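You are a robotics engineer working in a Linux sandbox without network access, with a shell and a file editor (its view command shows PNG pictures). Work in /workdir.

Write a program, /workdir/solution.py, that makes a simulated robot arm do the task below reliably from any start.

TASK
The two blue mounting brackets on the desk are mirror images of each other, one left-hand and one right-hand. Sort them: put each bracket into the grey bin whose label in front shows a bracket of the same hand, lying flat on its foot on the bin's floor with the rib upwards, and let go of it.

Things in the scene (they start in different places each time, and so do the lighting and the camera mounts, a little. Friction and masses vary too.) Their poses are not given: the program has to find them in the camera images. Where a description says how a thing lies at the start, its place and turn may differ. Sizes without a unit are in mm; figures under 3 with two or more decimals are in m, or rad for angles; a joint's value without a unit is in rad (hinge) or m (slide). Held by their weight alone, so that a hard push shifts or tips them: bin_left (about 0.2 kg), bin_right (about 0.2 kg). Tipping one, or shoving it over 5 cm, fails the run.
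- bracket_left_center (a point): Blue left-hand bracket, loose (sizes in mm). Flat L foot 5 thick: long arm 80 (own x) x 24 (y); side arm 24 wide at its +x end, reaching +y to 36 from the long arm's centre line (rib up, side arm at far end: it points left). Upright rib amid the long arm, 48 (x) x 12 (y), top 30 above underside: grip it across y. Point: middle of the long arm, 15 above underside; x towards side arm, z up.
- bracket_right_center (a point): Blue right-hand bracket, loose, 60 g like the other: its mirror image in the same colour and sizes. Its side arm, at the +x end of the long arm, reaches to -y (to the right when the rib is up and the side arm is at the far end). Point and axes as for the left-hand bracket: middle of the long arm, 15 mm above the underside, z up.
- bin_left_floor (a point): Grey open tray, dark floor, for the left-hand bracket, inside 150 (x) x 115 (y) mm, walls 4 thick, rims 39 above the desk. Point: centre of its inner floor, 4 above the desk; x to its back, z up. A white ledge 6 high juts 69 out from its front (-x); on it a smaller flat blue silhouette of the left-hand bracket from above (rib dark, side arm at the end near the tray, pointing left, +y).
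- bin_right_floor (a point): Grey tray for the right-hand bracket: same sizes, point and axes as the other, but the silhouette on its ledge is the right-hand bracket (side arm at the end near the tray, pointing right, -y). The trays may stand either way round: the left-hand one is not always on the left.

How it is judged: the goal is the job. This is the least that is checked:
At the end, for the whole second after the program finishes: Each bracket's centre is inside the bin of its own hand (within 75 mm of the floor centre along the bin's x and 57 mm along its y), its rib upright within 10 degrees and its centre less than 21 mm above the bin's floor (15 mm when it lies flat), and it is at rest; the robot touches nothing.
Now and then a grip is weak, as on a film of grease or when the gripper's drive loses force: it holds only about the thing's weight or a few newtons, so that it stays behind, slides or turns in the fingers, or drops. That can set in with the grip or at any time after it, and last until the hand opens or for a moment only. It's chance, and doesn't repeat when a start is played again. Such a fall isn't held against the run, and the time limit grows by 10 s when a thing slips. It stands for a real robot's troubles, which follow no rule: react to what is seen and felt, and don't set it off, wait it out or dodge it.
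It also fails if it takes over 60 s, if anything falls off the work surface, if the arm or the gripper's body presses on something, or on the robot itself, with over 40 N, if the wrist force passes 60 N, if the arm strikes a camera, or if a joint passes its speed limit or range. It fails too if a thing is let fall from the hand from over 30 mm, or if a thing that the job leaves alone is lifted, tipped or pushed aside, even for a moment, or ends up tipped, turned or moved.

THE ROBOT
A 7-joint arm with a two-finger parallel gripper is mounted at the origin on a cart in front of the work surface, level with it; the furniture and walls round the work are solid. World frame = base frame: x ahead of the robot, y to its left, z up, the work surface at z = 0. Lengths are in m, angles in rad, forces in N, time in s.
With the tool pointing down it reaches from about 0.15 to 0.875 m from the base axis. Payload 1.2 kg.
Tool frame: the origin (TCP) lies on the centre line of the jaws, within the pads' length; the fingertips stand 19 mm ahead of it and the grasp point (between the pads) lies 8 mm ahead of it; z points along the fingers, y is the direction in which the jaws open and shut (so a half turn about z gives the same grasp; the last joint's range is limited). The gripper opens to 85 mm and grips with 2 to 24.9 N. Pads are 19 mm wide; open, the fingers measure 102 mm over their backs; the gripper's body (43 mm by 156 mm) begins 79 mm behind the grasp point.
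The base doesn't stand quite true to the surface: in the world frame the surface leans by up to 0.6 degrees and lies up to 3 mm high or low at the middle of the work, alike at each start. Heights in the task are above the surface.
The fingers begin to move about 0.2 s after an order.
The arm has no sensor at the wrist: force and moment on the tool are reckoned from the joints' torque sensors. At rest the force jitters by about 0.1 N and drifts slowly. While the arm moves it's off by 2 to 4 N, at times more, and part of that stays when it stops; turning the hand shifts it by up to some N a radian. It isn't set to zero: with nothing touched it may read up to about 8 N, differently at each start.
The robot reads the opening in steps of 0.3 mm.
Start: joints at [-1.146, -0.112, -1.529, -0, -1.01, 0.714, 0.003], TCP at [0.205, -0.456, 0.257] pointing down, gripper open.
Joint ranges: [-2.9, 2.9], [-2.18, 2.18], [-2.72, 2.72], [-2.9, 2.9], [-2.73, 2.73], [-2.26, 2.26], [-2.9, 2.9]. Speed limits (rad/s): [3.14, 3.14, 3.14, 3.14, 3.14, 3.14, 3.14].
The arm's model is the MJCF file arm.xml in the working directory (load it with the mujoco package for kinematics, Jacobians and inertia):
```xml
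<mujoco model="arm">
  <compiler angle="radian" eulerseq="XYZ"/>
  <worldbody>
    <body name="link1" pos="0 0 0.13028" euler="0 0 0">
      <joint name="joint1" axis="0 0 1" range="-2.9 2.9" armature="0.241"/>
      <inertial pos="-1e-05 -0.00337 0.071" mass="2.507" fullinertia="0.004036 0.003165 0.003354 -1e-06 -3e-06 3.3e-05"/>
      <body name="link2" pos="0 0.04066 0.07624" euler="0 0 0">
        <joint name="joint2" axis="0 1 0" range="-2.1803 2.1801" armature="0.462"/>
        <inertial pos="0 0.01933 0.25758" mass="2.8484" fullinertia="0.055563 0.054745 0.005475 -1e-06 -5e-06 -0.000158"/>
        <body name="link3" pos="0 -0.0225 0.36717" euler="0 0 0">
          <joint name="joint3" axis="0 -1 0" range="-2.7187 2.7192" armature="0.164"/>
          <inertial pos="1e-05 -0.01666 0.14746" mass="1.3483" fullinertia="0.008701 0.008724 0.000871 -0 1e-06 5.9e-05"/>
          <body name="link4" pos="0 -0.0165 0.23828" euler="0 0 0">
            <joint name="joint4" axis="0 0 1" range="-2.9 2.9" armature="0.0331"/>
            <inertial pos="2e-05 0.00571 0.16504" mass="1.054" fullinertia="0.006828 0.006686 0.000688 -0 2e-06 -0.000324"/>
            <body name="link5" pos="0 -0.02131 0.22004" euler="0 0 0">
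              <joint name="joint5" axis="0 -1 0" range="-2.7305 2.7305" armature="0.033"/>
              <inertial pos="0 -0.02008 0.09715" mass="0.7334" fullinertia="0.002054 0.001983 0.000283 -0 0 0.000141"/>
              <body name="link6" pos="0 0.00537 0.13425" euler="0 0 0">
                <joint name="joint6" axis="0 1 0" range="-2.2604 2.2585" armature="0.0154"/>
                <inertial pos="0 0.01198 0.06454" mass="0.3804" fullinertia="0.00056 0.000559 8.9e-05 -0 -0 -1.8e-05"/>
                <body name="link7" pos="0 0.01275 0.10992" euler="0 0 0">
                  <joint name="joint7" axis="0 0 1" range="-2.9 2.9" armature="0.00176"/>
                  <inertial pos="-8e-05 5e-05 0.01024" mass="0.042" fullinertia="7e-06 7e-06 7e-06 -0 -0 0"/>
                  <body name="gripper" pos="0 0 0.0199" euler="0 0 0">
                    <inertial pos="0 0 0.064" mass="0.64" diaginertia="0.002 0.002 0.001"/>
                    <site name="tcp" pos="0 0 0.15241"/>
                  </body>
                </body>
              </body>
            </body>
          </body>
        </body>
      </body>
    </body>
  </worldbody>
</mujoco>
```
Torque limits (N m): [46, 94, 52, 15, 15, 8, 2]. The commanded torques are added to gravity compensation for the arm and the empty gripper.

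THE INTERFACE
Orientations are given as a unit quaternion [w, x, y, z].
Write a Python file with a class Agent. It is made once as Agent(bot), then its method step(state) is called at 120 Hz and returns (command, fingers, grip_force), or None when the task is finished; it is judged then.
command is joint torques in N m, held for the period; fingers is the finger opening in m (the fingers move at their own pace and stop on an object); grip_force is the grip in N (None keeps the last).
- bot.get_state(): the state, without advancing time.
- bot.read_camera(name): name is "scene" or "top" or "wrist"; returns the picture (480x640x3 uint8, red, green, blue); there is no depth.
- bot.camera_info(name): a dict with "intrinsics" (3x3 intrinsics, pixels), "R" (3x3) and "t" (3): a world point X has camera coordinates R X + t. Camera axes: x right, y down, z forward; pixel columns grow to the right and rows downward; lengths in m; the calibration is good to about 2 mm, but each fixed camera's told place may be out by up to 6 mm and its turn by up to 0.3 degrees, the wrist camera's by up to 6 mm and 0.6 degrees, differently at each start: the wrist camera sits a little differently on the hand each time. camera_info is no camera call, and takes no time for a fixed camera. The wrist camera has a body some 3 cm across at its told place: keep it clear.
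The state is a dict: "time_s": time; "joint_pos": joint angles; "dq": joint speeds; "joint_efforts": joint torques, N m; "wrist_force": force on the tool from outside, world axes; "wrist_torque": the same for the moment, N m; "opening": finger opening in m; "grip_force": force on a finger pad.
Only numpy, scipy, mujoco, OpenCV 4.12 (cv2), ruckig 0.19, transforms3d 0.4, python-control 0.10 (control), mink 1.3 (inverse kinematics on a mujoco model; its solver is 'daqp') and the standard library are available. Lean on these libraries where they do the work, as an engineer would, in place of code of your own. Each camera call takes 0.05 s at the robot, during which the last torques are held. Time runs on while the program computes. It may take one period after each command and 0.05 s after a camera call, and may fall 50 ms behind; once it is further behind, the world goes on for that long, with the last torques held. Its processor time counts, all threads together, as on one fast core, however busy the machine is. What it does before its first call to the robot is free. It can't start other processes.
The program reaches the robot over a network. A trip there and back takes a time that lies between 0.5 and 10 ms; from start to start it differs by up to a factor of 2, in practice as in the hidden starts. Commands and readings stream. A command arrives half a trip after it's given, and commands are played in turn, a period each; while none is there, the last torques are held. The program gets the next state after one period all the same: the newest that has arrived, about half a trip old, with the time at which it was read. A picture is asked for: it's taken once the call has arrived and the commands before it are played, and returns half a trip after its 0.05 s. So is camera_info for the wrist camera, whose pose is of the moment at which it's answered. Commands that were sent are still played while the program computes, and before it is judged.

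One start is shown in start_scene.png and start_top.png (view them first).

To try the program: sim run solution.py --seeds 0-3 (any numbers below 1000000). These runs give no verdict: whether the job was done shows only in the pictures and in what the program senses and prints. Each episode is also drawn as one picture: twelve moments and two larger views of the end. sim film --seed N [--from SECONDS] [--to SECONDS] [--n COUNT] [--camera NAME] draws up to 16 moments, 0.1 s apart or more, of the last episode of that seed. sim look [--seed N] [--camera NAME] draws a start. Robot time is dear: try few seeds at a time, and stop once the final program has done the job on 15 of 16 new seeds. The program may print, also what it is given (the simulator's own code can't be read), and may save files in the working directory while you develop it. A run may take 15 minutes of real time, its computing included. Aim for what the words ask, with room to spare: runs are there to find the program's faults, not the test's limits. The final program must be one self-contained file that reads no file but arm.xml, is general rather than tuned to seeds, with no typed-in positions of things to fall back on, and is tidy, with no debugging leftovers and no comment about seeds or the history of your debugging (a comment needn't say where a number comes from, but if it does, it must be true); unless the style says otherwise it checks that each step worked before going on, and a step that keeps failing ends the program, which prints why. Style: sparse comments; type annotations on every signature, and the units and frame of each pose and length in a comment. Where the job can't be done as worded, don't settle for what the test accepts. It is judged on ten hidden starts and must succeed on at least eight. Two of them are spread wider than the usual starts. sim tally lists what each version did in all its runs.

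View /workdir/start_scene.png

View /workdir/start_top.png

```bash
cd /workdir; ls -la; sim --help; sim run --help; sim look --help; sim film --help; nproc; python -V
```

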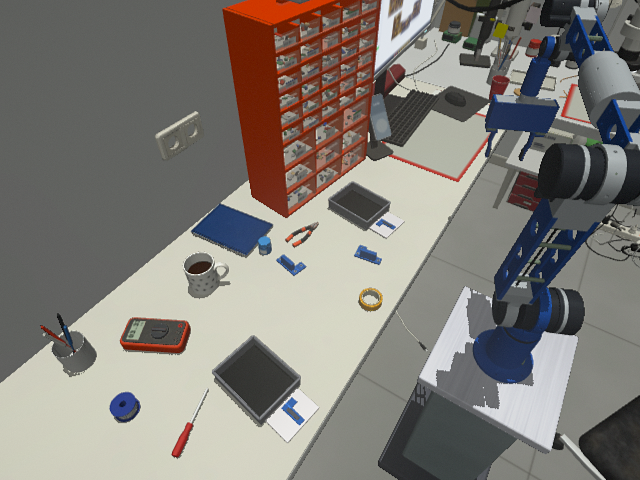

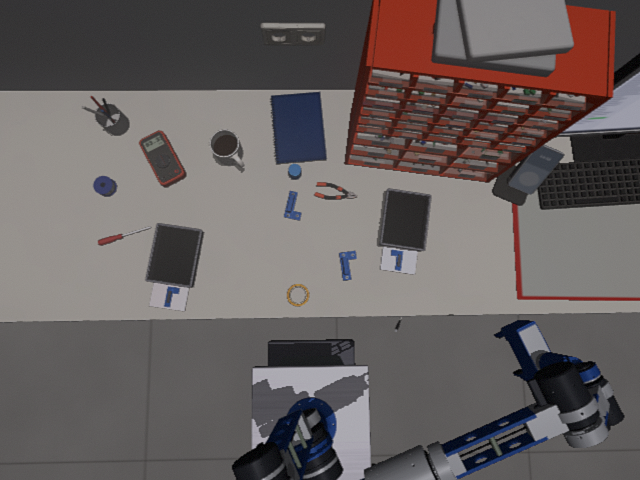

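```text
total 872
drwxr-xr-x  3 agent agent   4096 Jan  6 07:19 .
drwxr-xr-x 23 root  root    4096 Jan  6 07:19 ..
-rw-r--r--  1 agent agent   2393 Jan  1  1970 arm.xml
drwxr-xr-x  2 agent agent   4096 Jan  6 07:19 pics
-rw-r--r--  1 agent agent 458987 Jan  1  1970 start_scene.png
-rw-r--r--  1 agent agent 412580 Jan  1  1970 start_top.png
usage: sim [-h] {run,look,film,tally} ...

positional arguments:
  {run,look,film,tally}

options:
  -h, --help            show this help message and exit
usage: sim run [-h] [--seeds SEEDS] [--film] program

positional arguments:
  program

options:
  -h, --help     show this help message and exit
  --seeds SEEDS
  --film
usage: sim look [-h] [--seed SEED] [--camera CAMERA]

options:
  -h, --help       show this help message and exit
  --seed SEED
  --camera CAMERA
usage: sim film [-h] [--seed SEED] [--from START] [--to STOP] [--n N]
                [--camera CAMERA]

options:
  -h, --help       show this help message and exit
  --seed SEED
  --from START
  --to STOP
  --n N
  --camera CAMERA
4
Python 3.13.15
```

```bash
cd /workdir; for s in 1 2 3 4 5 6; do sim look --seed $s --camera top; done; sim look --seed 1 --camera wrist; sim look --seed 1; ls pics; sim tally
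```

```text
picture: /workdir/pics/look_1.png
picture: /workdir/pics/look_2.png
picture: /workdir/pics/look_3.png
picture: /workdir/pics/look_4.png
picture: /workdir/pics/look_5.png
picture: /workdir/pics/look_6.png
picture: /workdir/pics/look_7.png
picture: /workdir/pics/look_8.png
look_1.png
look_2.png
look_3.png
look_4.png
look_5.png
look_6.png
look_7.png
look_8.png
no runs yet
```

```bash
cd /workdir; python -c "
import cv2,numpy as np
I=[cv2.imread(f'pics/look_{i}.png') for i in range(1,9)]
print([i.shape for i in I])
cv2.imwrite('m.png',np.vstack([np.hstack(I[0:2]),np.hstack(I[2:4]),np.hstack(I[4:6]),np.hstack(I[6:8])]))"
```

View /workdir/m.png

```text
[(480, 640, 3), (480, 640, 3), (480, 640, 3), (480, 640, 3), (480, 640, 3), (480, 640, 3), (480, 640, 3), (480, 640, 3)]
```

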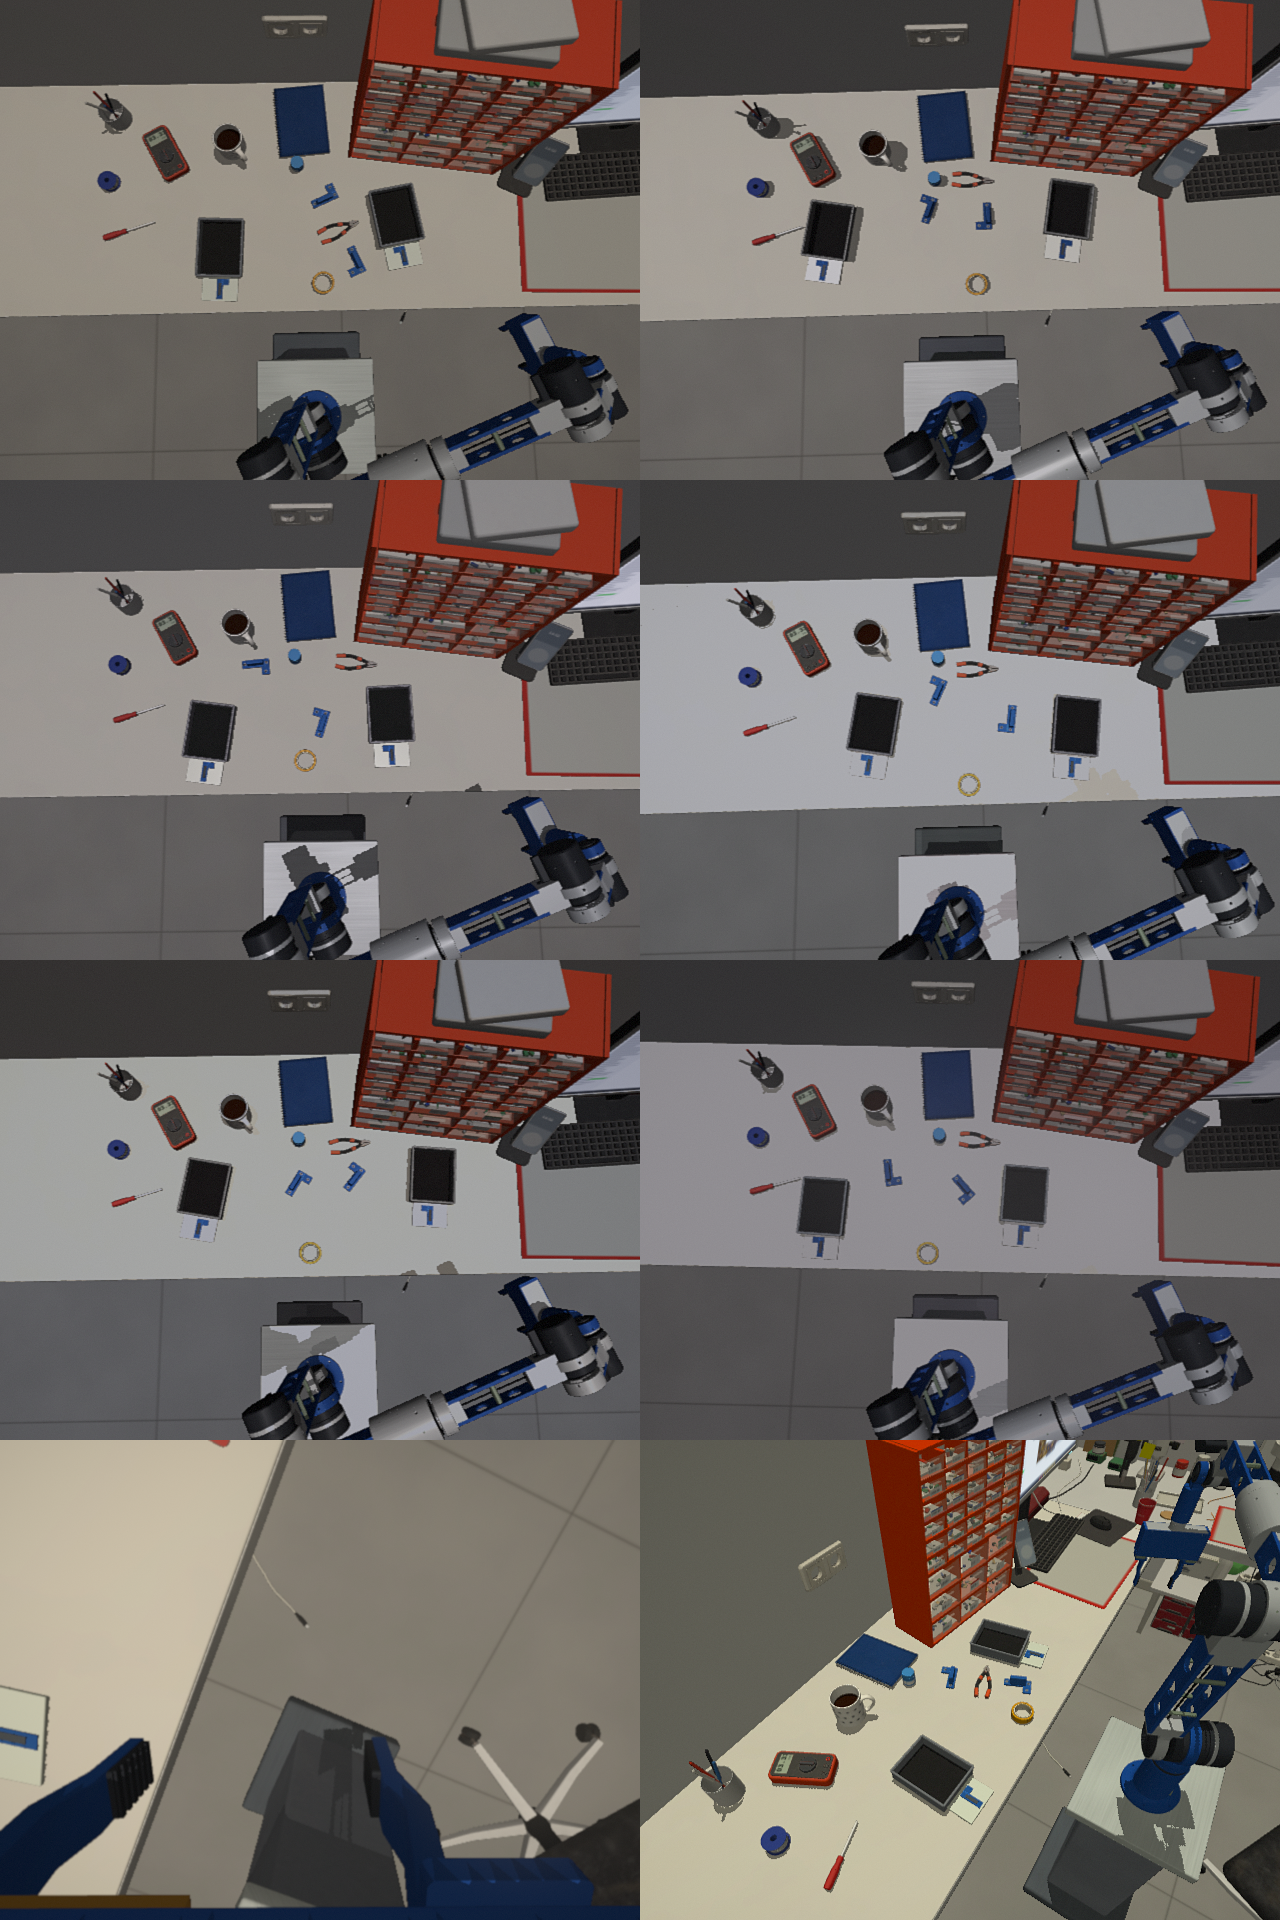

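```bash
cd /workdir; mkdir -p dev; cat > probe.py <<'E'
import numpy as np, cv2, pickle, mujoco
np.set_printoptions(precision=4,suppress=True,linewidth=150)
class Agent:
    def __init__(s,bot):
        s.bot=bot; s.n=0
        st=bot.get_state(); print(st); s.q0=np.array(st['joint_pos'])
        m=mujoco.MjModel.from_xml_path('arm.xml'); d=mujoco.MjData(m); d.qpos[:]=s.q0; mujoco.mj_forward(m,d)
        P=d.site_xpos[0]; Rt=d.site_xmat[0].reshape(3,3); print(P,Rt)
        for c in ['top','scene','wrist']:
            i=bot.camera_info(c); R=np.array(i['R']); t=np.array(i['t']); print(c,i,-R.T@t)
        print('cam in tool',Rt.T@(-R.T@t-P),Rt.T@R.T)
        print(bot.get_state())
    def step(s,st):
        s.n+=1
        if s.n%10==0: print(st)
        if s.n>30: return None
        return np.zeros(7),0.085,10
E
sim run probe.py --seeds 1
```

```text
seed 1: ran (1.55 s)
  peaks (forces smoothed over 0.04 s; joint_speed as a share of its limit): {'wrist_N': 0.61, 'joint_speed': 0.04}
  printed:
    {'time_s': 0.0, 'joint_pos': array([-1.1487, -0.1079, -1.5337,  0.0028, -1.0156,  0.7139,  0.0034]), 'dq': array([-0.0021, -0.0001,  0.0026,  0.002 ,  0.0014,  0.0019,  0.001 ]), 'joint_efforts': array([  0.8349, -14.1197,  15.1807,   0.215 ,   0.3222,   0.7224,   0.0493]), 'wrist_force': array([ 0.004 , -4.0287, -1.3087]), 'wrist_torque': array([-0.2022, -0.0253,  0.0462]), 'grip_force': 0.0, 'opening': 0.084688}
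    [ 0.203  -0.4532  0.2529] [[-0.4069  0.9135 -0.0031]
     [ 0.9134  0.4069  0.0137]
     [ 0.0137  0.0028 -0.9999]]
    top {'intrinsics': array([[472.6045,   0.    , 322.1826],
           [  0.    , 472.6045, 227.4166],
           [  0.    ,   0.    ,   1.    ]]), 'R': array([[-0.0191, -0.9998,  0.0094],
           [-0.9908,  0.0177, -0.1339],
           [ 0.1337, -0.0119, -0.9909]]), 't': array([-0.0112,  0.5081,  1.2811])} [ 0.3319 -0.005   1.3376]
    scene {'intrinsics': array([[412.0294,   0.    , 320.3771],
           [  0.    , 412.0294, 242.7242],
           [  0.    ,   0.    ,   1.    ]]), 'R': array([[-0.8439, -0.5366,  0.001 ],
           [-0.4089,  0.6418, -0.6488],
           [ 0.3475, -0.5479, -0.761 ]]), 't': array([0.4643, 0.2503, 1.0017])} [0.1461 0.6373 0.9241]
    wrist {'intrinsics': array([[407.6134,   0.    , 326.6891],
           [  0.    , 407.6134, 242.1876],
           [  0.    ,   0.    ,   1.    ]]), 'R': array([[-0.9134, -0.4071, -0.0023],
           [-0.3925,  0.8791,  0.2704],
           [-0.1081,  0.2479, -0.9627]]), 't': array([-0.0221,  0.4431,  0.5246])} [ 0.2104 -0.5286  0.3852]
    cam in tool [-0.0701 -0.0236 -0.1333] [[-0.0002  0.9664  0.2571]
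     [-1.     -0.0001 -0.0005]
     [-0.0005 -0.2571  0.9664]]
    {'time_s': 0.0, 'joint_pos': array([-1.1487, -0.1079, -1.5337,  0.0028, -1.0156,  0.7139,  0.0034]), 'dq': array([-0.0021, -0.0001,  0.0026,  0.002 ,  0.0014,  0.0019,  0.001 ]), 'joint_efforts': array([  0.8349, -14.1197,  15.1807,   0.215 ,   0.3222,   0.7224,   0.0493]), 'wrist_force': array([ 0.004 , -4.0287, -1.3087]), 'wrist_torque': array([-0.2022, -0.0253,  0.0462]), 'grip_force': 0.0, 'opening': 0.084688}
    {'time_s': 0.075, 'joint_pos': array([-1.1488, -0.1079, -1.5338,  0.0029, -1.0154,  0.7111,  0.0034]), 'dq': array([-0.0028,  0.002 , -0.0002,  0.0007, -0.    ,  0.0003, -0.0011]), 'joint_efforts': array([  0.7812, -14.1976,  15.3712,   0.175 ,   0.4705,   0.6526,   0.0428]), 'wrist_force': array([ 0.2652, -3.8773, -1.537 ]), 'wrist_torque': array([-0.2264, -0.0308,  0.0327]), 'grip_force': 0.0, 'opening': 0.084688}
    {'time_s': 0.1583, 'joint_pos': array([-1.1487, -0.1078, -1.5338,  0.0029, -1.0157,  0.7119,  0.0034]), 'dq': array([ 0.0009,  0.0005, -0.0014, -0.0021,  0.0012,  0.0001, -0.0005]), 'joint_efforts': array([  0.9296, -14.0368,  15.2247,   0.2498,   0.4951,   0.6054,   0.0768]), 'wrist_force': array([-0.36  , -3.5937, -1.4207]), 'wrist_torque': array([-0.1782,  0.0014,  0.0698]), 'grip_force': 0.0, 'opening': 0.084688}
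    {'time_s': 0.2417, 'joint_pos': array([-1.1488, -0.1078, -1.5339,  0.0029, -1.0159,  0.7113,  0.0034]), 'dq': array([-0.0019, -0.    , -0.001 , -0.0025, -0.0012, -0.0015,  0.0026]), 'joint_efforts': array([  0.8913, -14.3418,  15.5354,   0.2678,   0.4913,   0.6773,   0.0706]), 'wrist_force': array([-0.22  , -3.6718, -2.2094]), 'wrist_torque': array([-0.2379, -0.0305,  0.0636]), 'grip_force': 0.0, 'opening': 0.084688}
seed 1 drawn, picture: /workdir/pics/film_1_1.png
1 run
```

```bash
cd /workdir; python -c "
import cv2,numpy as np
I=[cv2.imread(f'pics/look_{i}.png') for i in range(1,7)]
I=[cv2.resize(i[140:320,140:470],None,fx=3,fy=3,interpolation=cv2.INTER_NEAREST) for i in I]
cv2.imwrite('m.png',np.vstack([np.hstack(I[0:2]),np.hstack(I[2:4]),np.hstack(I[4:6])]))
for k,pts in [(1,[(325,197),(357,262),(220,290),(297,163),(300,120),(108,185),(220,245),(220,219),(280,240),(210,290),(420,70)]),(6,[(251,212),(322,228),(181,288),(299,175),(308,125),(181,245),(280,240),(170,288),(420,70)])]:
  i=cv2.imread(f'pics/look_{k}.png');h=cv2.cvtColor(i,cv2.COLOR_BGR2HSV)
  for x,y in pts: print(k,x,y,i[y,x][::-1],h[y,x])
"
```

View /workdir/m.png

```text
1 325 197 [ 37  67 113] [108 172 113]
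1 357 262 [ 37  64 110] [109 169 110]
1 220 290 [46 51 62] [111  66  62]
1 297 163 [ 59  98 134] [104 143 134]
1 300 120 [23 38 67] [110 167  67]
1 108 185 [39 46 89] [116 143  89]
1 220 245 [22 23 19] [38 44 23]
1 220 219 [69 69 68] [30  4 69]
1 280 240 [155 149 137] [ 20  30 155]
1 210 290 [163 162 149] [ 28  22 163]
1 420 70 [94 45 34] [  6 163  94]
6 251 212 [ 50  68 111] [111 140 111]
6 322 228 [43 47 60] [113  72  60]
6 181 288 [48 50 61] [115  54  61]
6 299 175 [ 69 104 143] [106 132 143]
6 308 125 [35 48 78] [111 141  78]
6 181 245 [37 36 38] [135  13  38]
6 280 240 [146 143 149] [135  10 149]
6 170 288 [144 143 147] [128   7 147]
6 420 70 [123  42  28] [  4 197 123]
```

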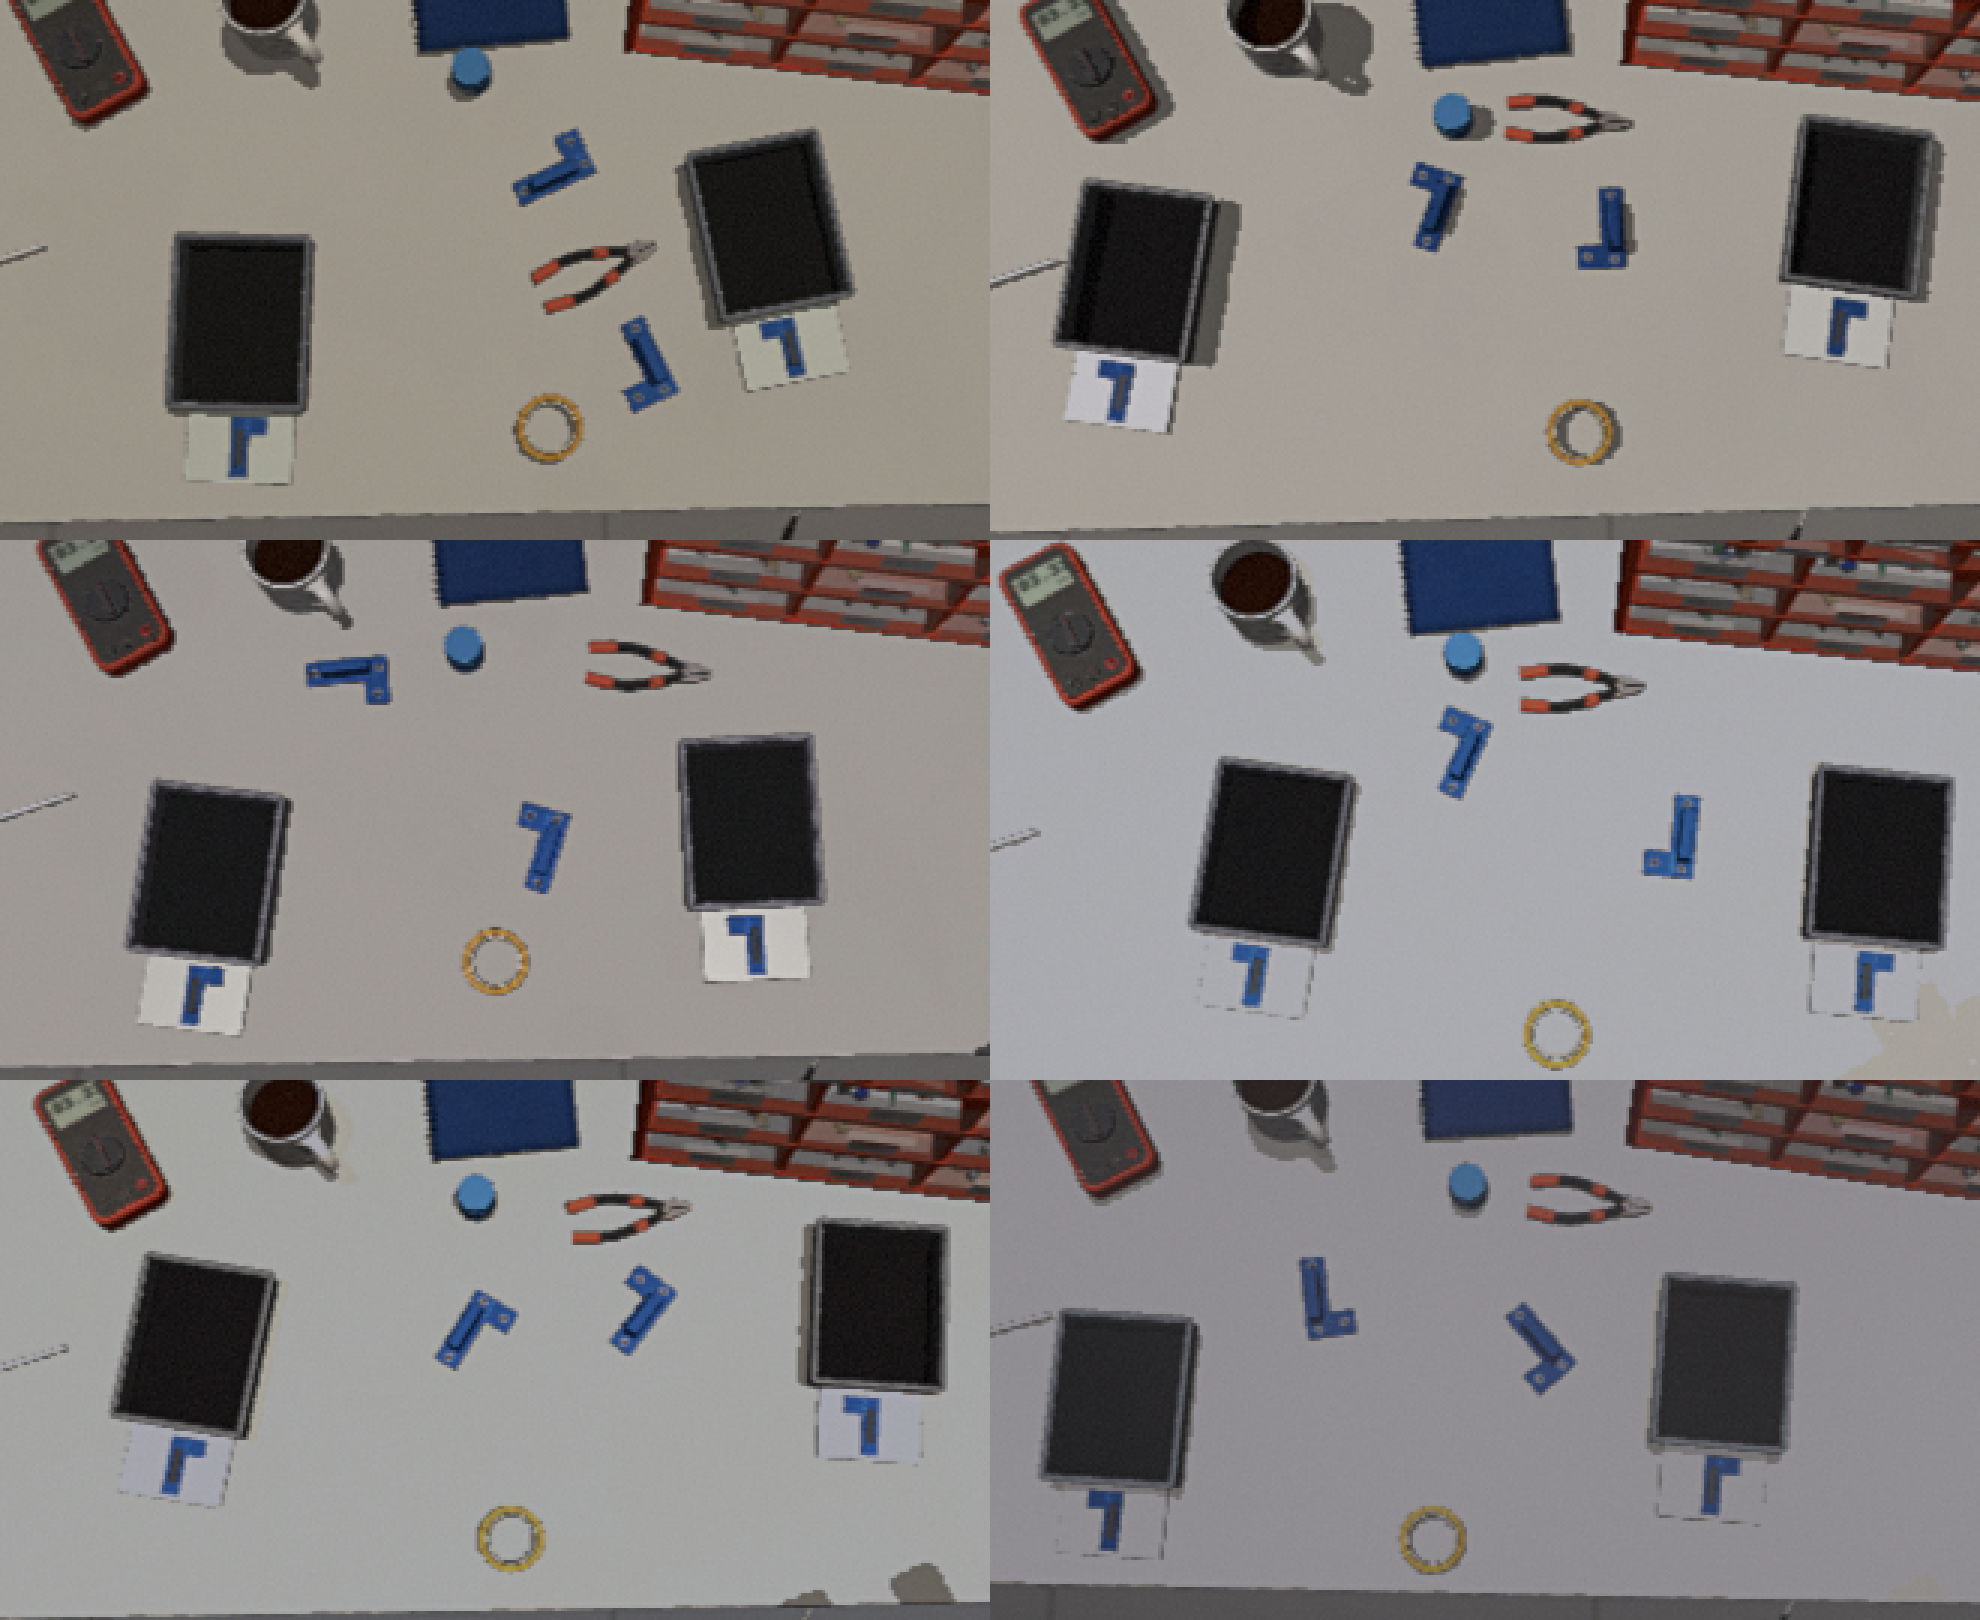

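```bash
cd /workdir; cat > dev/a_vision.py <<'E'
"""Sorts two mirror-image brackets into the trays labelled with their hand.

Lengths are in m, angles in rad, forces in N and times in s. Poses are in the world (base) frame
unless a comment names another. A hand is +1 for left and -1 for right: the sign of the side arm's y.
"""
from __future__ import annotations

import itertools
from collections.abc import Callable, Generator
from dataclasses import dataclass, replace
from typing import Any

import cv2
import mink
import mujoco
import numpy as np
import ruckig
from scipy.optimize import minimize
from scipy.spatial.transform import Rotation

Array = np.ndarray
Steps = Generator[None, None, Any]  # yields once per control period

HAND_NAMES = {1: "left-hand", -1: "right-hand"}

# Left-hand bracket as boxes (low corner, high corner); m, bracket frame: origin on the underside
# amid the long arm, x towards the side arm, z along the rib.
BRACKET_BOXES = (
    ((-0.040, -0.012, 0.0), (0.040, 0.012, 0.005)),
    ((0.016, 0.012, 0.0), (0.040, 0.036, 0.005)),
    ((-0.024, -0.006, 0.005), (0.024, 0.006, 0.030)),
)
BRACKET_CORNERS = np.array([list(itertools.product(*zip(*box))) for box in BRACKET_BOXES]).reshape(-1, 3)
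RIB_WIDTH = 0.012  # m

TRAY_INSIDE = np.array([0.150, 0.115])  # m, tray x and y
TRAY_FLOOR, TRAY_RIM = 0.004, 0.039  # m above the desk
LEDGE_X, LEDGE_HALF_WIDTH, LEDGE_TOP = (-0.150, -0.077), 0.045, 0.006  # m, tray frame


class Failure(Exception):
    """A step that cannot be made to work; ends the program."""


def wrap(angle: float) -> float:
    return (angle + np.pi) % (2 * np.pi) - np.pi


def rot_z(yaw: float) -> Array:
    c, s = np.cos(yaw), np.sin(yaw)
    return np.array([[c, -s, 0.0], [s, c, 0.0], [0.0, 0.0, 1.0]])


@dataclass
class Bracket:
    hand: int
    position: Array  # m, world: origin of the bracket frame
    rotation: Array  # bracket frame to world
    match: float = 0.0  # overlap of its silhouette with the picture, 0 to 1

    @property
    def yaw(self) -> float:
        return float(np.arctan2(self.rotation[1, 0], self.rotation[0, 0]))

    def corners(self) -> Array:
        """Corners of its boxes; m, world."""
        return (BRACKET_CORNERS * [1, self.hand, 1]) @ self.rotation.T + self.position


@dataclass
class Tray:
    centre: Array  # m, world: on the desk under the middle of the floor
    yaw: float  # rad, world: direction from the label to the back

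    def local(self, points: Array) -> Array:
        """World points in the tray frame; m."""
        return (points - self.centre) @ rot_z(self.yaw)

    def on_ledge(self, points: Array) -> Array:
        x, y, _ = self.local(points).T
        return (LEDGE_X[0] < x) & (x < LEDGE_X[1]) & (np.abs(y) < LEDGE_HALF_WIDTH)


class View:
    """A picture with its camera; `shift` (m, world) corrects the camera's told place."""

    def __init__(self, image: Array, info: dict[str, Any], shift: Array) -> None:
        self.image = image
        self.intrinsics = np.asarray(info["intrinsics"])
        self.rotation = np.asarray(info["R"])  # world to camera
        self.origin = -self.rotation.T @ np.asarray(info["t"]) + shift  # m, world
        red, green, blue = cv2.split(image.astype(np.float32))
        self.blue = ((blue - red > 0.16 * (blue + red) + 6) & (blue > green)).astype(np.uint8)

    def project(self, points: Array) -> Array:
        """Pixels of world points (m)."""
        rays = (points - self.origin) @ (self.intrinsics @ self.rotation).T
        return rays[:, :2] / rays[:, 2:]

    def on_plane(self, pixels: Array, z: float) -> Array:
        """World points (m) where the pixels' rays meet the height z (m)."""
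        pixels = pixels.reshape(-1, 2)
        rays = np.c_[pixels, np.ones(len(pixels))] @ np.linalg.inv(self.intrinsics @ self.rotation).T
        return self.origin + rays * ((z - self.origin[2]) / rays[:, 2:])

    def area(self, outline: Array, z: float) -> float:
        """Area (m^2) inside a pixel outline, taken at the height z (m)."""
        return cv2.contourArea(self.on_plane(outline, z)[:, :2].astype(np.float32))


def outlines(mask: Array) -> list[Array]:
    found, _ = cv2.findContours(mask.astype(np.uint8), cv2.RETR_EXTERNAL, cv2.CHAIN_APPROX_SIMPLE)
    return [outline for outline in found if cv2.contourArea(outline) > 40]


def read_label(view: View, tray: Tray) -> int:
    """The hand shown on the tray's ledge, or 0 if there is no silhouette there."""
    points = view.on_plane(cv2.findNonZero(view.blue), LEDGE_TOP)
    x, y, _ = tray.local(points[tray.on_ledge(points)]).T
    if len(x) < 30 or np.ptp(x) < 0.03:
        return 0
    side_arm = x > x.max() - 0.3 * np.ptp(x)
    offset = y[side_arm].mean() - y[~side_arm].mean()  # m, tray y
    return int(np.sign(offset)) if abs(offset) > 0.003 else 0


def find_trays(view: View) -> dict[int, Tray]:
    """Dark rectangles of the trays' size with a label at one end, by hand."""
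    grey = cv2.medianBlur(view.image.max(axis=2), 3)
    best: dict[int, tuple[float, Tray]] = {}
    for level in np.percentile(grey, 85) * np.arange(0.14, 0.52, 0.04):
        dark = cv2.morphologyEx((grey < level).astype(np.uint8), cv2.MORPH_OPEN, np.ones((5, 5)))
        for outline in outlines(dark):
            z = (TRAY_FLOOR + TRAY_RIM) / 2
            centre, size, degrees = cv2.minAreaRect(view.on_plane(outline, z)[:, :2].astype(np.float32))
            misfit = np.abs(sorted(size, reverse=True) - TRAY_INSIDE).sum()  # m
            if misfit > 0.04 or view.area(outline, z) < 0.85 * size[0] * size[1]:
                continue
            axis = np.radians(degrees + (90 if size[1] > size[0] else 0))
            for yaw in (axis, axis + np.pi):
                tray = Tray(np.array([*centre, 0.0]), wrap(yaw))
                hand = read_label(view, tray)
                if hand and (hand not in best or misfit < best[hand][0]):
                    best[hand] = misfit, tray
    return {hand: tray for hand, (_, tray) in best.items()}


class Blob:
    """One blue patch of a picture, to which bracket silhouettes are fitted."""

    SIZE = 160  # pixels along the side of the resampled patch

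    def __init__(self, view: View, outline: Array) -> None:
        self.view = view
        x, y, width, height = cv2.boundingRect(outline)
        side = int(1.5 * max(width, height))
        self.corner = np.array([x + (width - side) // 2, y + (height - side) // 2])
        self.scale = self.SIZE / side
        patch = np.zeros((side, side), np.uint8)
        cv2.drawContours(patch, [outline - self.corner], 0, 255, cv2.FILLED)
        self.centroid = cv2.findNonZero(patch).reshape(-1, 2).mean(axis=0) + self.corner
        self.mask = cv2.resize(patch, (self.SIZE, self.SIZE), interpolation=cv2.INTER_LINEAR)

    def overlap(self, bracket: Bracket) -> float:
        pixels = (self.view.project(bracket.corners()) - self.corner + 0.5) * self.scale - 0.5
        drawn = np.zeros_like(self.mask)
        for box in np.round(pixels * 16).astype(np.int32).reshape(-1, 8, 2):
            cv2.fillConvexPoly(drawn, cv2.convexHull(box), 255, cv2.LINE_8, 4)
        return cv2.sumElems(cv2.min(drawn, self.mask))[0] / cv2.sumElems(cv2.max(drawn, self.mask))[0]

    def fit_flat(self, hand: int, z: float) -> Bracket:
        """The best-matching bracket of this hand lying on its foot at the height z (m)."""
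        middle = self.view.on_plane(self.centroid, z + 0.008)[0]  # m, world
        offset = np.array([0.006, 0.005 * hand, 0.008])  # m, bracket frame: the silhouette's middle

        def bracket(p: Array) -> Bracket:
            rotation = rot_z(p[2])
            return Bracket(hand, middle + [p[0], p[1], 0.0] - rotation @ offset, rotation)

        def cost(p: Array) -> float:
            return 1 - self.overlap(bracket(p))

        start = min((np.array([0, 0, yaw]) for yaw in np.radians(np.arange(0, 360, 12))), key=cost)
        simplex = start + np.vstack([np.zeros(3), np.diag([0.003, 0.003, 0.1])])
        fit = minimize(cost, start, method="Nelder-Mead", options={"initial_simplex": simplex, "maxfev": 70})
        return replace(bracket(fit.x), match=1 - fit.fun)


def blobs(view: View) -> list[Blob]:
    """Blue patches of about a bracket's size."""
    return [Blob(view, o) for o in outlines(view.blue) if 0.0011 < view.area(o, 0.01) < 0.0055]
E
cat > dev/t_top.py <<'E'
import sys,time; sys.path.insert(0,'dev')
from a_vision import *
np.set_printoptions(precision=3,suppress=True)
info={'intrinsics':np.array([[472.6,0,322.18],[0,472.6,227.4],[0,0,1]]),'R':np.array([[-0.0191,-0.9998,0.0094],[-0.9908,0.0177,-0.1339],[0.1337,-0.0119,-0.9909]]),'t':np.array([-0.0112,0.5081,1.2811])}
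for f in ['start_top.png']+[f'pics/look_{i}.png' for i in range(1,7)]:
    t=time.time();v=View(cv2.imread(f)[:,:,::-1].copy(),info,np.zeros(3))
    T=find_trays(v); print(f,T,time.time()-t)
    for b in blobs(v):
        t=time.time();r=[b.fit_flat(h,0) for h in (1,-1)]
        print('   ',b.centroid,[(round(x.match,2),x.position,round(x.yaw,2)) for x in r],round(time.time()-t,3))
print(v.on_plane(np.array([[350,157.],[495,173],[230,147]]),0))
E
python dev/t_top.py
```

```text
start_top.png {-1: Tray(centre=array([0.44 , 0.395, 0.   ]), yaw=np.float64(-0.16641481124854351)), 1: Tray(centre=array([ 0.529, -0.257,  0.   ]), yaw=np.float64(-0.16361063577874546))} 0.05496048927307129
    [589.382 373.421] [(np.float64(0.6), array([ 0.089, -0.731,  0.   ]), -1.65), (np.float64(0.57), array([ 0.091, -0.735,  0.   ]), -1.14)] 0.011
    [556.299 359.326] [(np.float64(0.62), array([ 0.137, -0.659,  0.   ]), 1.35), (np.float64(0.54), array([ 0.139, -0.647,  0.   ]), -1.1)] 0.01
    [346.207 263.179] [(np.float64(0.63), array([ 0.402, -0.088,  0.   ]), -0.13), (np.float64(0.85), array([ 0.401, -0.082,  0.   ]), 0.13)] 0.01
    [291.568 206.905] [(np.float64(0.82), array([0.581, 0.069, 0.   ]), 2.91), (np.float64(0.61), array([0.58 , 0.064, 0.   ]), -3.1)] 0.01
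    [102.583 184.512] [(np.float64(0.65), array([0.626, 0.601, 0.   ]), -0.18), (np.float64(0.66), array([0.646, 0.586, 0.   ]), 2.03)] 0.013
pics/look_1.png {-1: Tray(centre=array([0.461, 0.268, 0.   ]), yaw=np.float64(-0.03387527590775363)), 1: Tray(centre=array([ 0.544, -0.23 ,  0.   ]), yaw=np.float64(0.17909656797766305))} 0.058879852294921875
    [593.171 367.684] [(np.float64(0.58), array([ 0.104, -0.743,  0.   ]), -1.65), (np.float64(0.56), array([ 0.107, -0.751,  0.   ]), -1.09)] 0.011
    [560.541 353.414] [(np.float64(0.67), array([ 0.154, -0.672,  0.   ]), 1.37), (np.float64(0.58), array([ 0.148, -0.675,  0.   ]), 1.67)] 0.01
    [355.425 262.109] [(np.float64(0.62), array([ 0.418, -0.11 ,  0.   ]), -3.0), (np.float64(0.83), array([ 0.42 , -0.115,  0.   ]), -2.72)] 0.01
    [325.818 195.957] [(np.float64(0.81), array([ 0.595, -0.028,  0.   ]), -1.15), (np.float64(0.59), array([ 0.602, -0.025,  0.   ]), -0.84)] 0.01
    [107.424 180.122] [(np.float64(0.57), array([0.641, 0.59 , 0.   ]), -0.2), (np.float64(0.57), array([0.656, 0.575, 0.   ]), 1.81)] 0.01
pics/look_2.png {1: Tray(centre=array([0.511, 0.358, 0.   ]), yaw=np.float64(-0.1537565402712886)), -1: Tray(centre=array([ 0.559, -0.324,  0.   ]), yaw=np.float64(-0.1623204673886569))} 0.053447723388671875
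    [360.902 474.399] [(np.float64(0.58), array([-0.153, -0.104,  0.   ]), -1.57), (np.float64(0.6), array([-0.155, -0.104,  0.   ]), -1.2)] 0.011
    [591.303 361.004] [(np.float64(0.58), array([ 0.121, -0.742,  0.   ]), -1.6), (np.float64(0.57), array([ 0.124, -0.746,  0.   ]), -1.07)] 0.011
    [561.    347.331] [(np.float64(0.5), array([ 0.17 , -0.679,  0.   ]), 1.27), (np.float64(0.48), array([ 0.174, -0.671,  0.   ]), -1.26)] 0.011
    [345.216 217.698] [(np.float64(0.6), array([ 0.547, -0.086,  0.   ]), 2.85), (np.float64(0.8), array([ 0.546, -0.093,  0.   ]), -3.11)] 0.01
    [287.79  207.004] [(np.float64(0.8), array([0.564, 0.074, 0.   ]), -0.34), (np.float64(0.61), array([0.568, 0.081, 0.   ]), 0.02)] 0.01
    [116.21 186.71] [(np.float64(0.59), array([0.622, 0.56 , 0.   ]), -0.03), (np.float64(0.56), array([0.622, 0.571, 0.   ]), 0.28)] 0.011
pics/look_3.png {-1: Tray(centre=array([0.451, 0.299, 0.   ]), yaw=np.float64(-0.143197106549124)), 1: Tray(centre=array([ 0.489, -0.211,  0.   ]), yaw=np.float64(0.029518941495034312))} 0.05470871925354004
    [593.093 370.215] [(np.float64(0.59), array([ 0.098, -0.749,  0.   ]), -1.31), (np.float64(0.58), array([ 0.1 , -0.75,  0.  ]), -1.14)] 0.012
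    [562.438 355.603] [(np.float64(0.65), array([ 0.147, -0.678,  0.   ]), 1.3), (np.float64(0.56), array([ 0.149, -0.671,  0.   ]), -1.23)] 0.01
    [320.876 240.644] [(np.float64(0.84), array([ 0.466, -0.02 ,  0.   ]), -0.31), (np.float64(0.62), array([ 0.469, -0.013,  0.   ]), 0.04)] 0.011
    [257.918 184.596] [(np.float64(0.58), array([0.638, 0.17 , 0.   ]), -1.84), (np.float64(0.79), array([0.644, 0.17 , 0.   ]), -1.49)] 0.011
    [117.483 183.683] [(np.float64(0.62), array([0.629, 0.56 , 0.   ]), -0.25), (np.float64(0.6), array([0.629, 0.569, 0.   ]), 0.15)] 0.012
pics/look_4.png {-1: Tray(centre=array([ 0.454, -0.34 ,  0.   ]), yaw=np.float64(-0.11577147416932476)), 1: Tray(centre=array([0.469, 0.229, 0.   ]), yaw=np.float64(-0.16438441723346742))} 0.058527231216430664
    [597.779 380.833] [(np.float64(0.6), array([ 0.068, -0.754,  0.   ]), -1.6), (np.float64(0.6), array([ 0.072, -0.759,  0.   ]), -1.08)] 0.011
    [564.604 366.69 ] [(np.float64(0.66), array([ 0.118, -0.68 ,  0.   ]), 1.38), (np.float64(0.57), array([ 0.113, -0.683,  0.   ]), 1.67)] 0.01
    [368.706 240.423] [(np.float64(0.62), array([ 0.48 , -0.154,  0.   ]), 2.75), (np.float64(0.86), array([ 0.478, -0.159,  0.   ]), 3.01)] 0.01
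    [297.193 209.248] [(np.float64(0.85), array([0.558, 0.047, 0.   ]), -0.43), (np.float64(0.62), array([0.561, 0.054, 0.   ]), -0.05)] 0.01
    [108.374 196.156] [(np.float64(0.58), array([0.595, 0.581, 0.   ]), -0.03), (np.float64(0.56), array([0.596, 0.591, 0.   ]), 0.38)] 0.011
pics/look_5.png {-1: Tray(centre=array([0.515, 0.312, 0.   ]), yaw=np.float64(-0.19473113785492124)), 1: Tray(centre=array([ 0.54 , -0.335,  0.   ]), yaw=np.float64(-0.0788531372419925))} 0.05751681327819824
    [588.628 365.962] [(np.float64(0.57), array([ 0.109, -0.73 ,  0.   ]), -1.69), (np.float64(0.56), array([ 0.112, -0.737,  0.   ]), -1.08)] 0.012
    [558.674 352.475] [(np.float64(0.45), array([ 0.156, -0.67 ,  0.   ]), 1.23), (np.float64(0.4), array([ 0.15 , -0.669,  0.   ]), 1.51)] 0.011
    [521.322 340.032] [(np.float64(0.4), array([ 0.199, -0.555,  0.   ]), -3.14), (np.float64(0.48), array([ 0.197, -0.555,  0.   ]), 0.5)] 0.01
    [297.715 221.817] [(np.float64(0.62), array([0.524, 0.051, 0.   ]), -0.86), (np.float64(0.82), array([0.527, 0.057, 0.   ]), -0.59)] 0.01
    [354.008 215.756] [(np.float64(0.82), array([ 0.536, -0.113,  0.   ]), -0.67), (np.float64(0.6), array([ 0.539, -0.107,  0.   ]), -0.35)] 0.009
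    [117.231 188.69 ] [(np.float64(0.56), array([0.616, 0.557, 0.   ]), -0.02), (np.float64(0.57), array([0.632, 0.546, 0.   ]), 1.89)] 0.01
pics/look_6.png {1: Tray(centre=array([0.466, 0.372, 0.   ]), yaw=np.float64(-0.09251515363409979)), -1: Tray(centre=array([ 0.489, -0.195,  0.   ]), yaw=np.float64(-0.10652697623538643))} 0.044025421142578125
    [341.588 475.208] [(np.float64(0.52), array([-0.154, -0.055,  0.   ]), -1.56), (np.float64(0.54), array([-0.156, -0.052,  0.   ]), -1.21)] 0.01
    [578.883 374.266] [(np.float64(0.59), array([ 0.09, -0.71,  0.  ]), -1.32), (np.float64(0.6), array([ 0.091, -0.71 ,  0.   ]), -1.17)] 0.01
    [551.635 358.426] [(np.float64(0.5), array([ 0.141, -0.65 ,  0.   ]), 1.15), (np.float64(0.46), array([ 0.145, -0.643,  0.   ]), -1.35)] 0.01
    [519.951 350.571] [(np.float64(0.41), array([ 0.144, -0.554,  0.   ]), -2.9), (np.float64(0.38), array([ 0.145, -0.554,  0.   ]), 0.33)] 0.009
    [323.336 229.363] [(np.float64(0.6), array([ 0.511, -0.019,  0.   ]), -2.77), (np.float64(0.81), array([ 0.515, -0.024,  0.   ]), -2.48)] 0.009
    [250.204 214.122] [(np.float64(0.79), array([0.561, 0.19 , 0.   ]), -3.03), (np.float64(0.61), array([0.561, 0.184, 0.   ]), -2.69)] 0.011
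    [116.185 175.286] [(np.float64(0.58), array([0.679, 0.547, 0.   ]), 1.33), (np.float64(0.59), array([0.672, 0.548, 0.   ]), 1.99)] 0.01
[[ 0.718 -0.106  0.   ]
 [ 0.663 -0.527  0.   ]
 [ 0.754  0.243  0.   ]]
```

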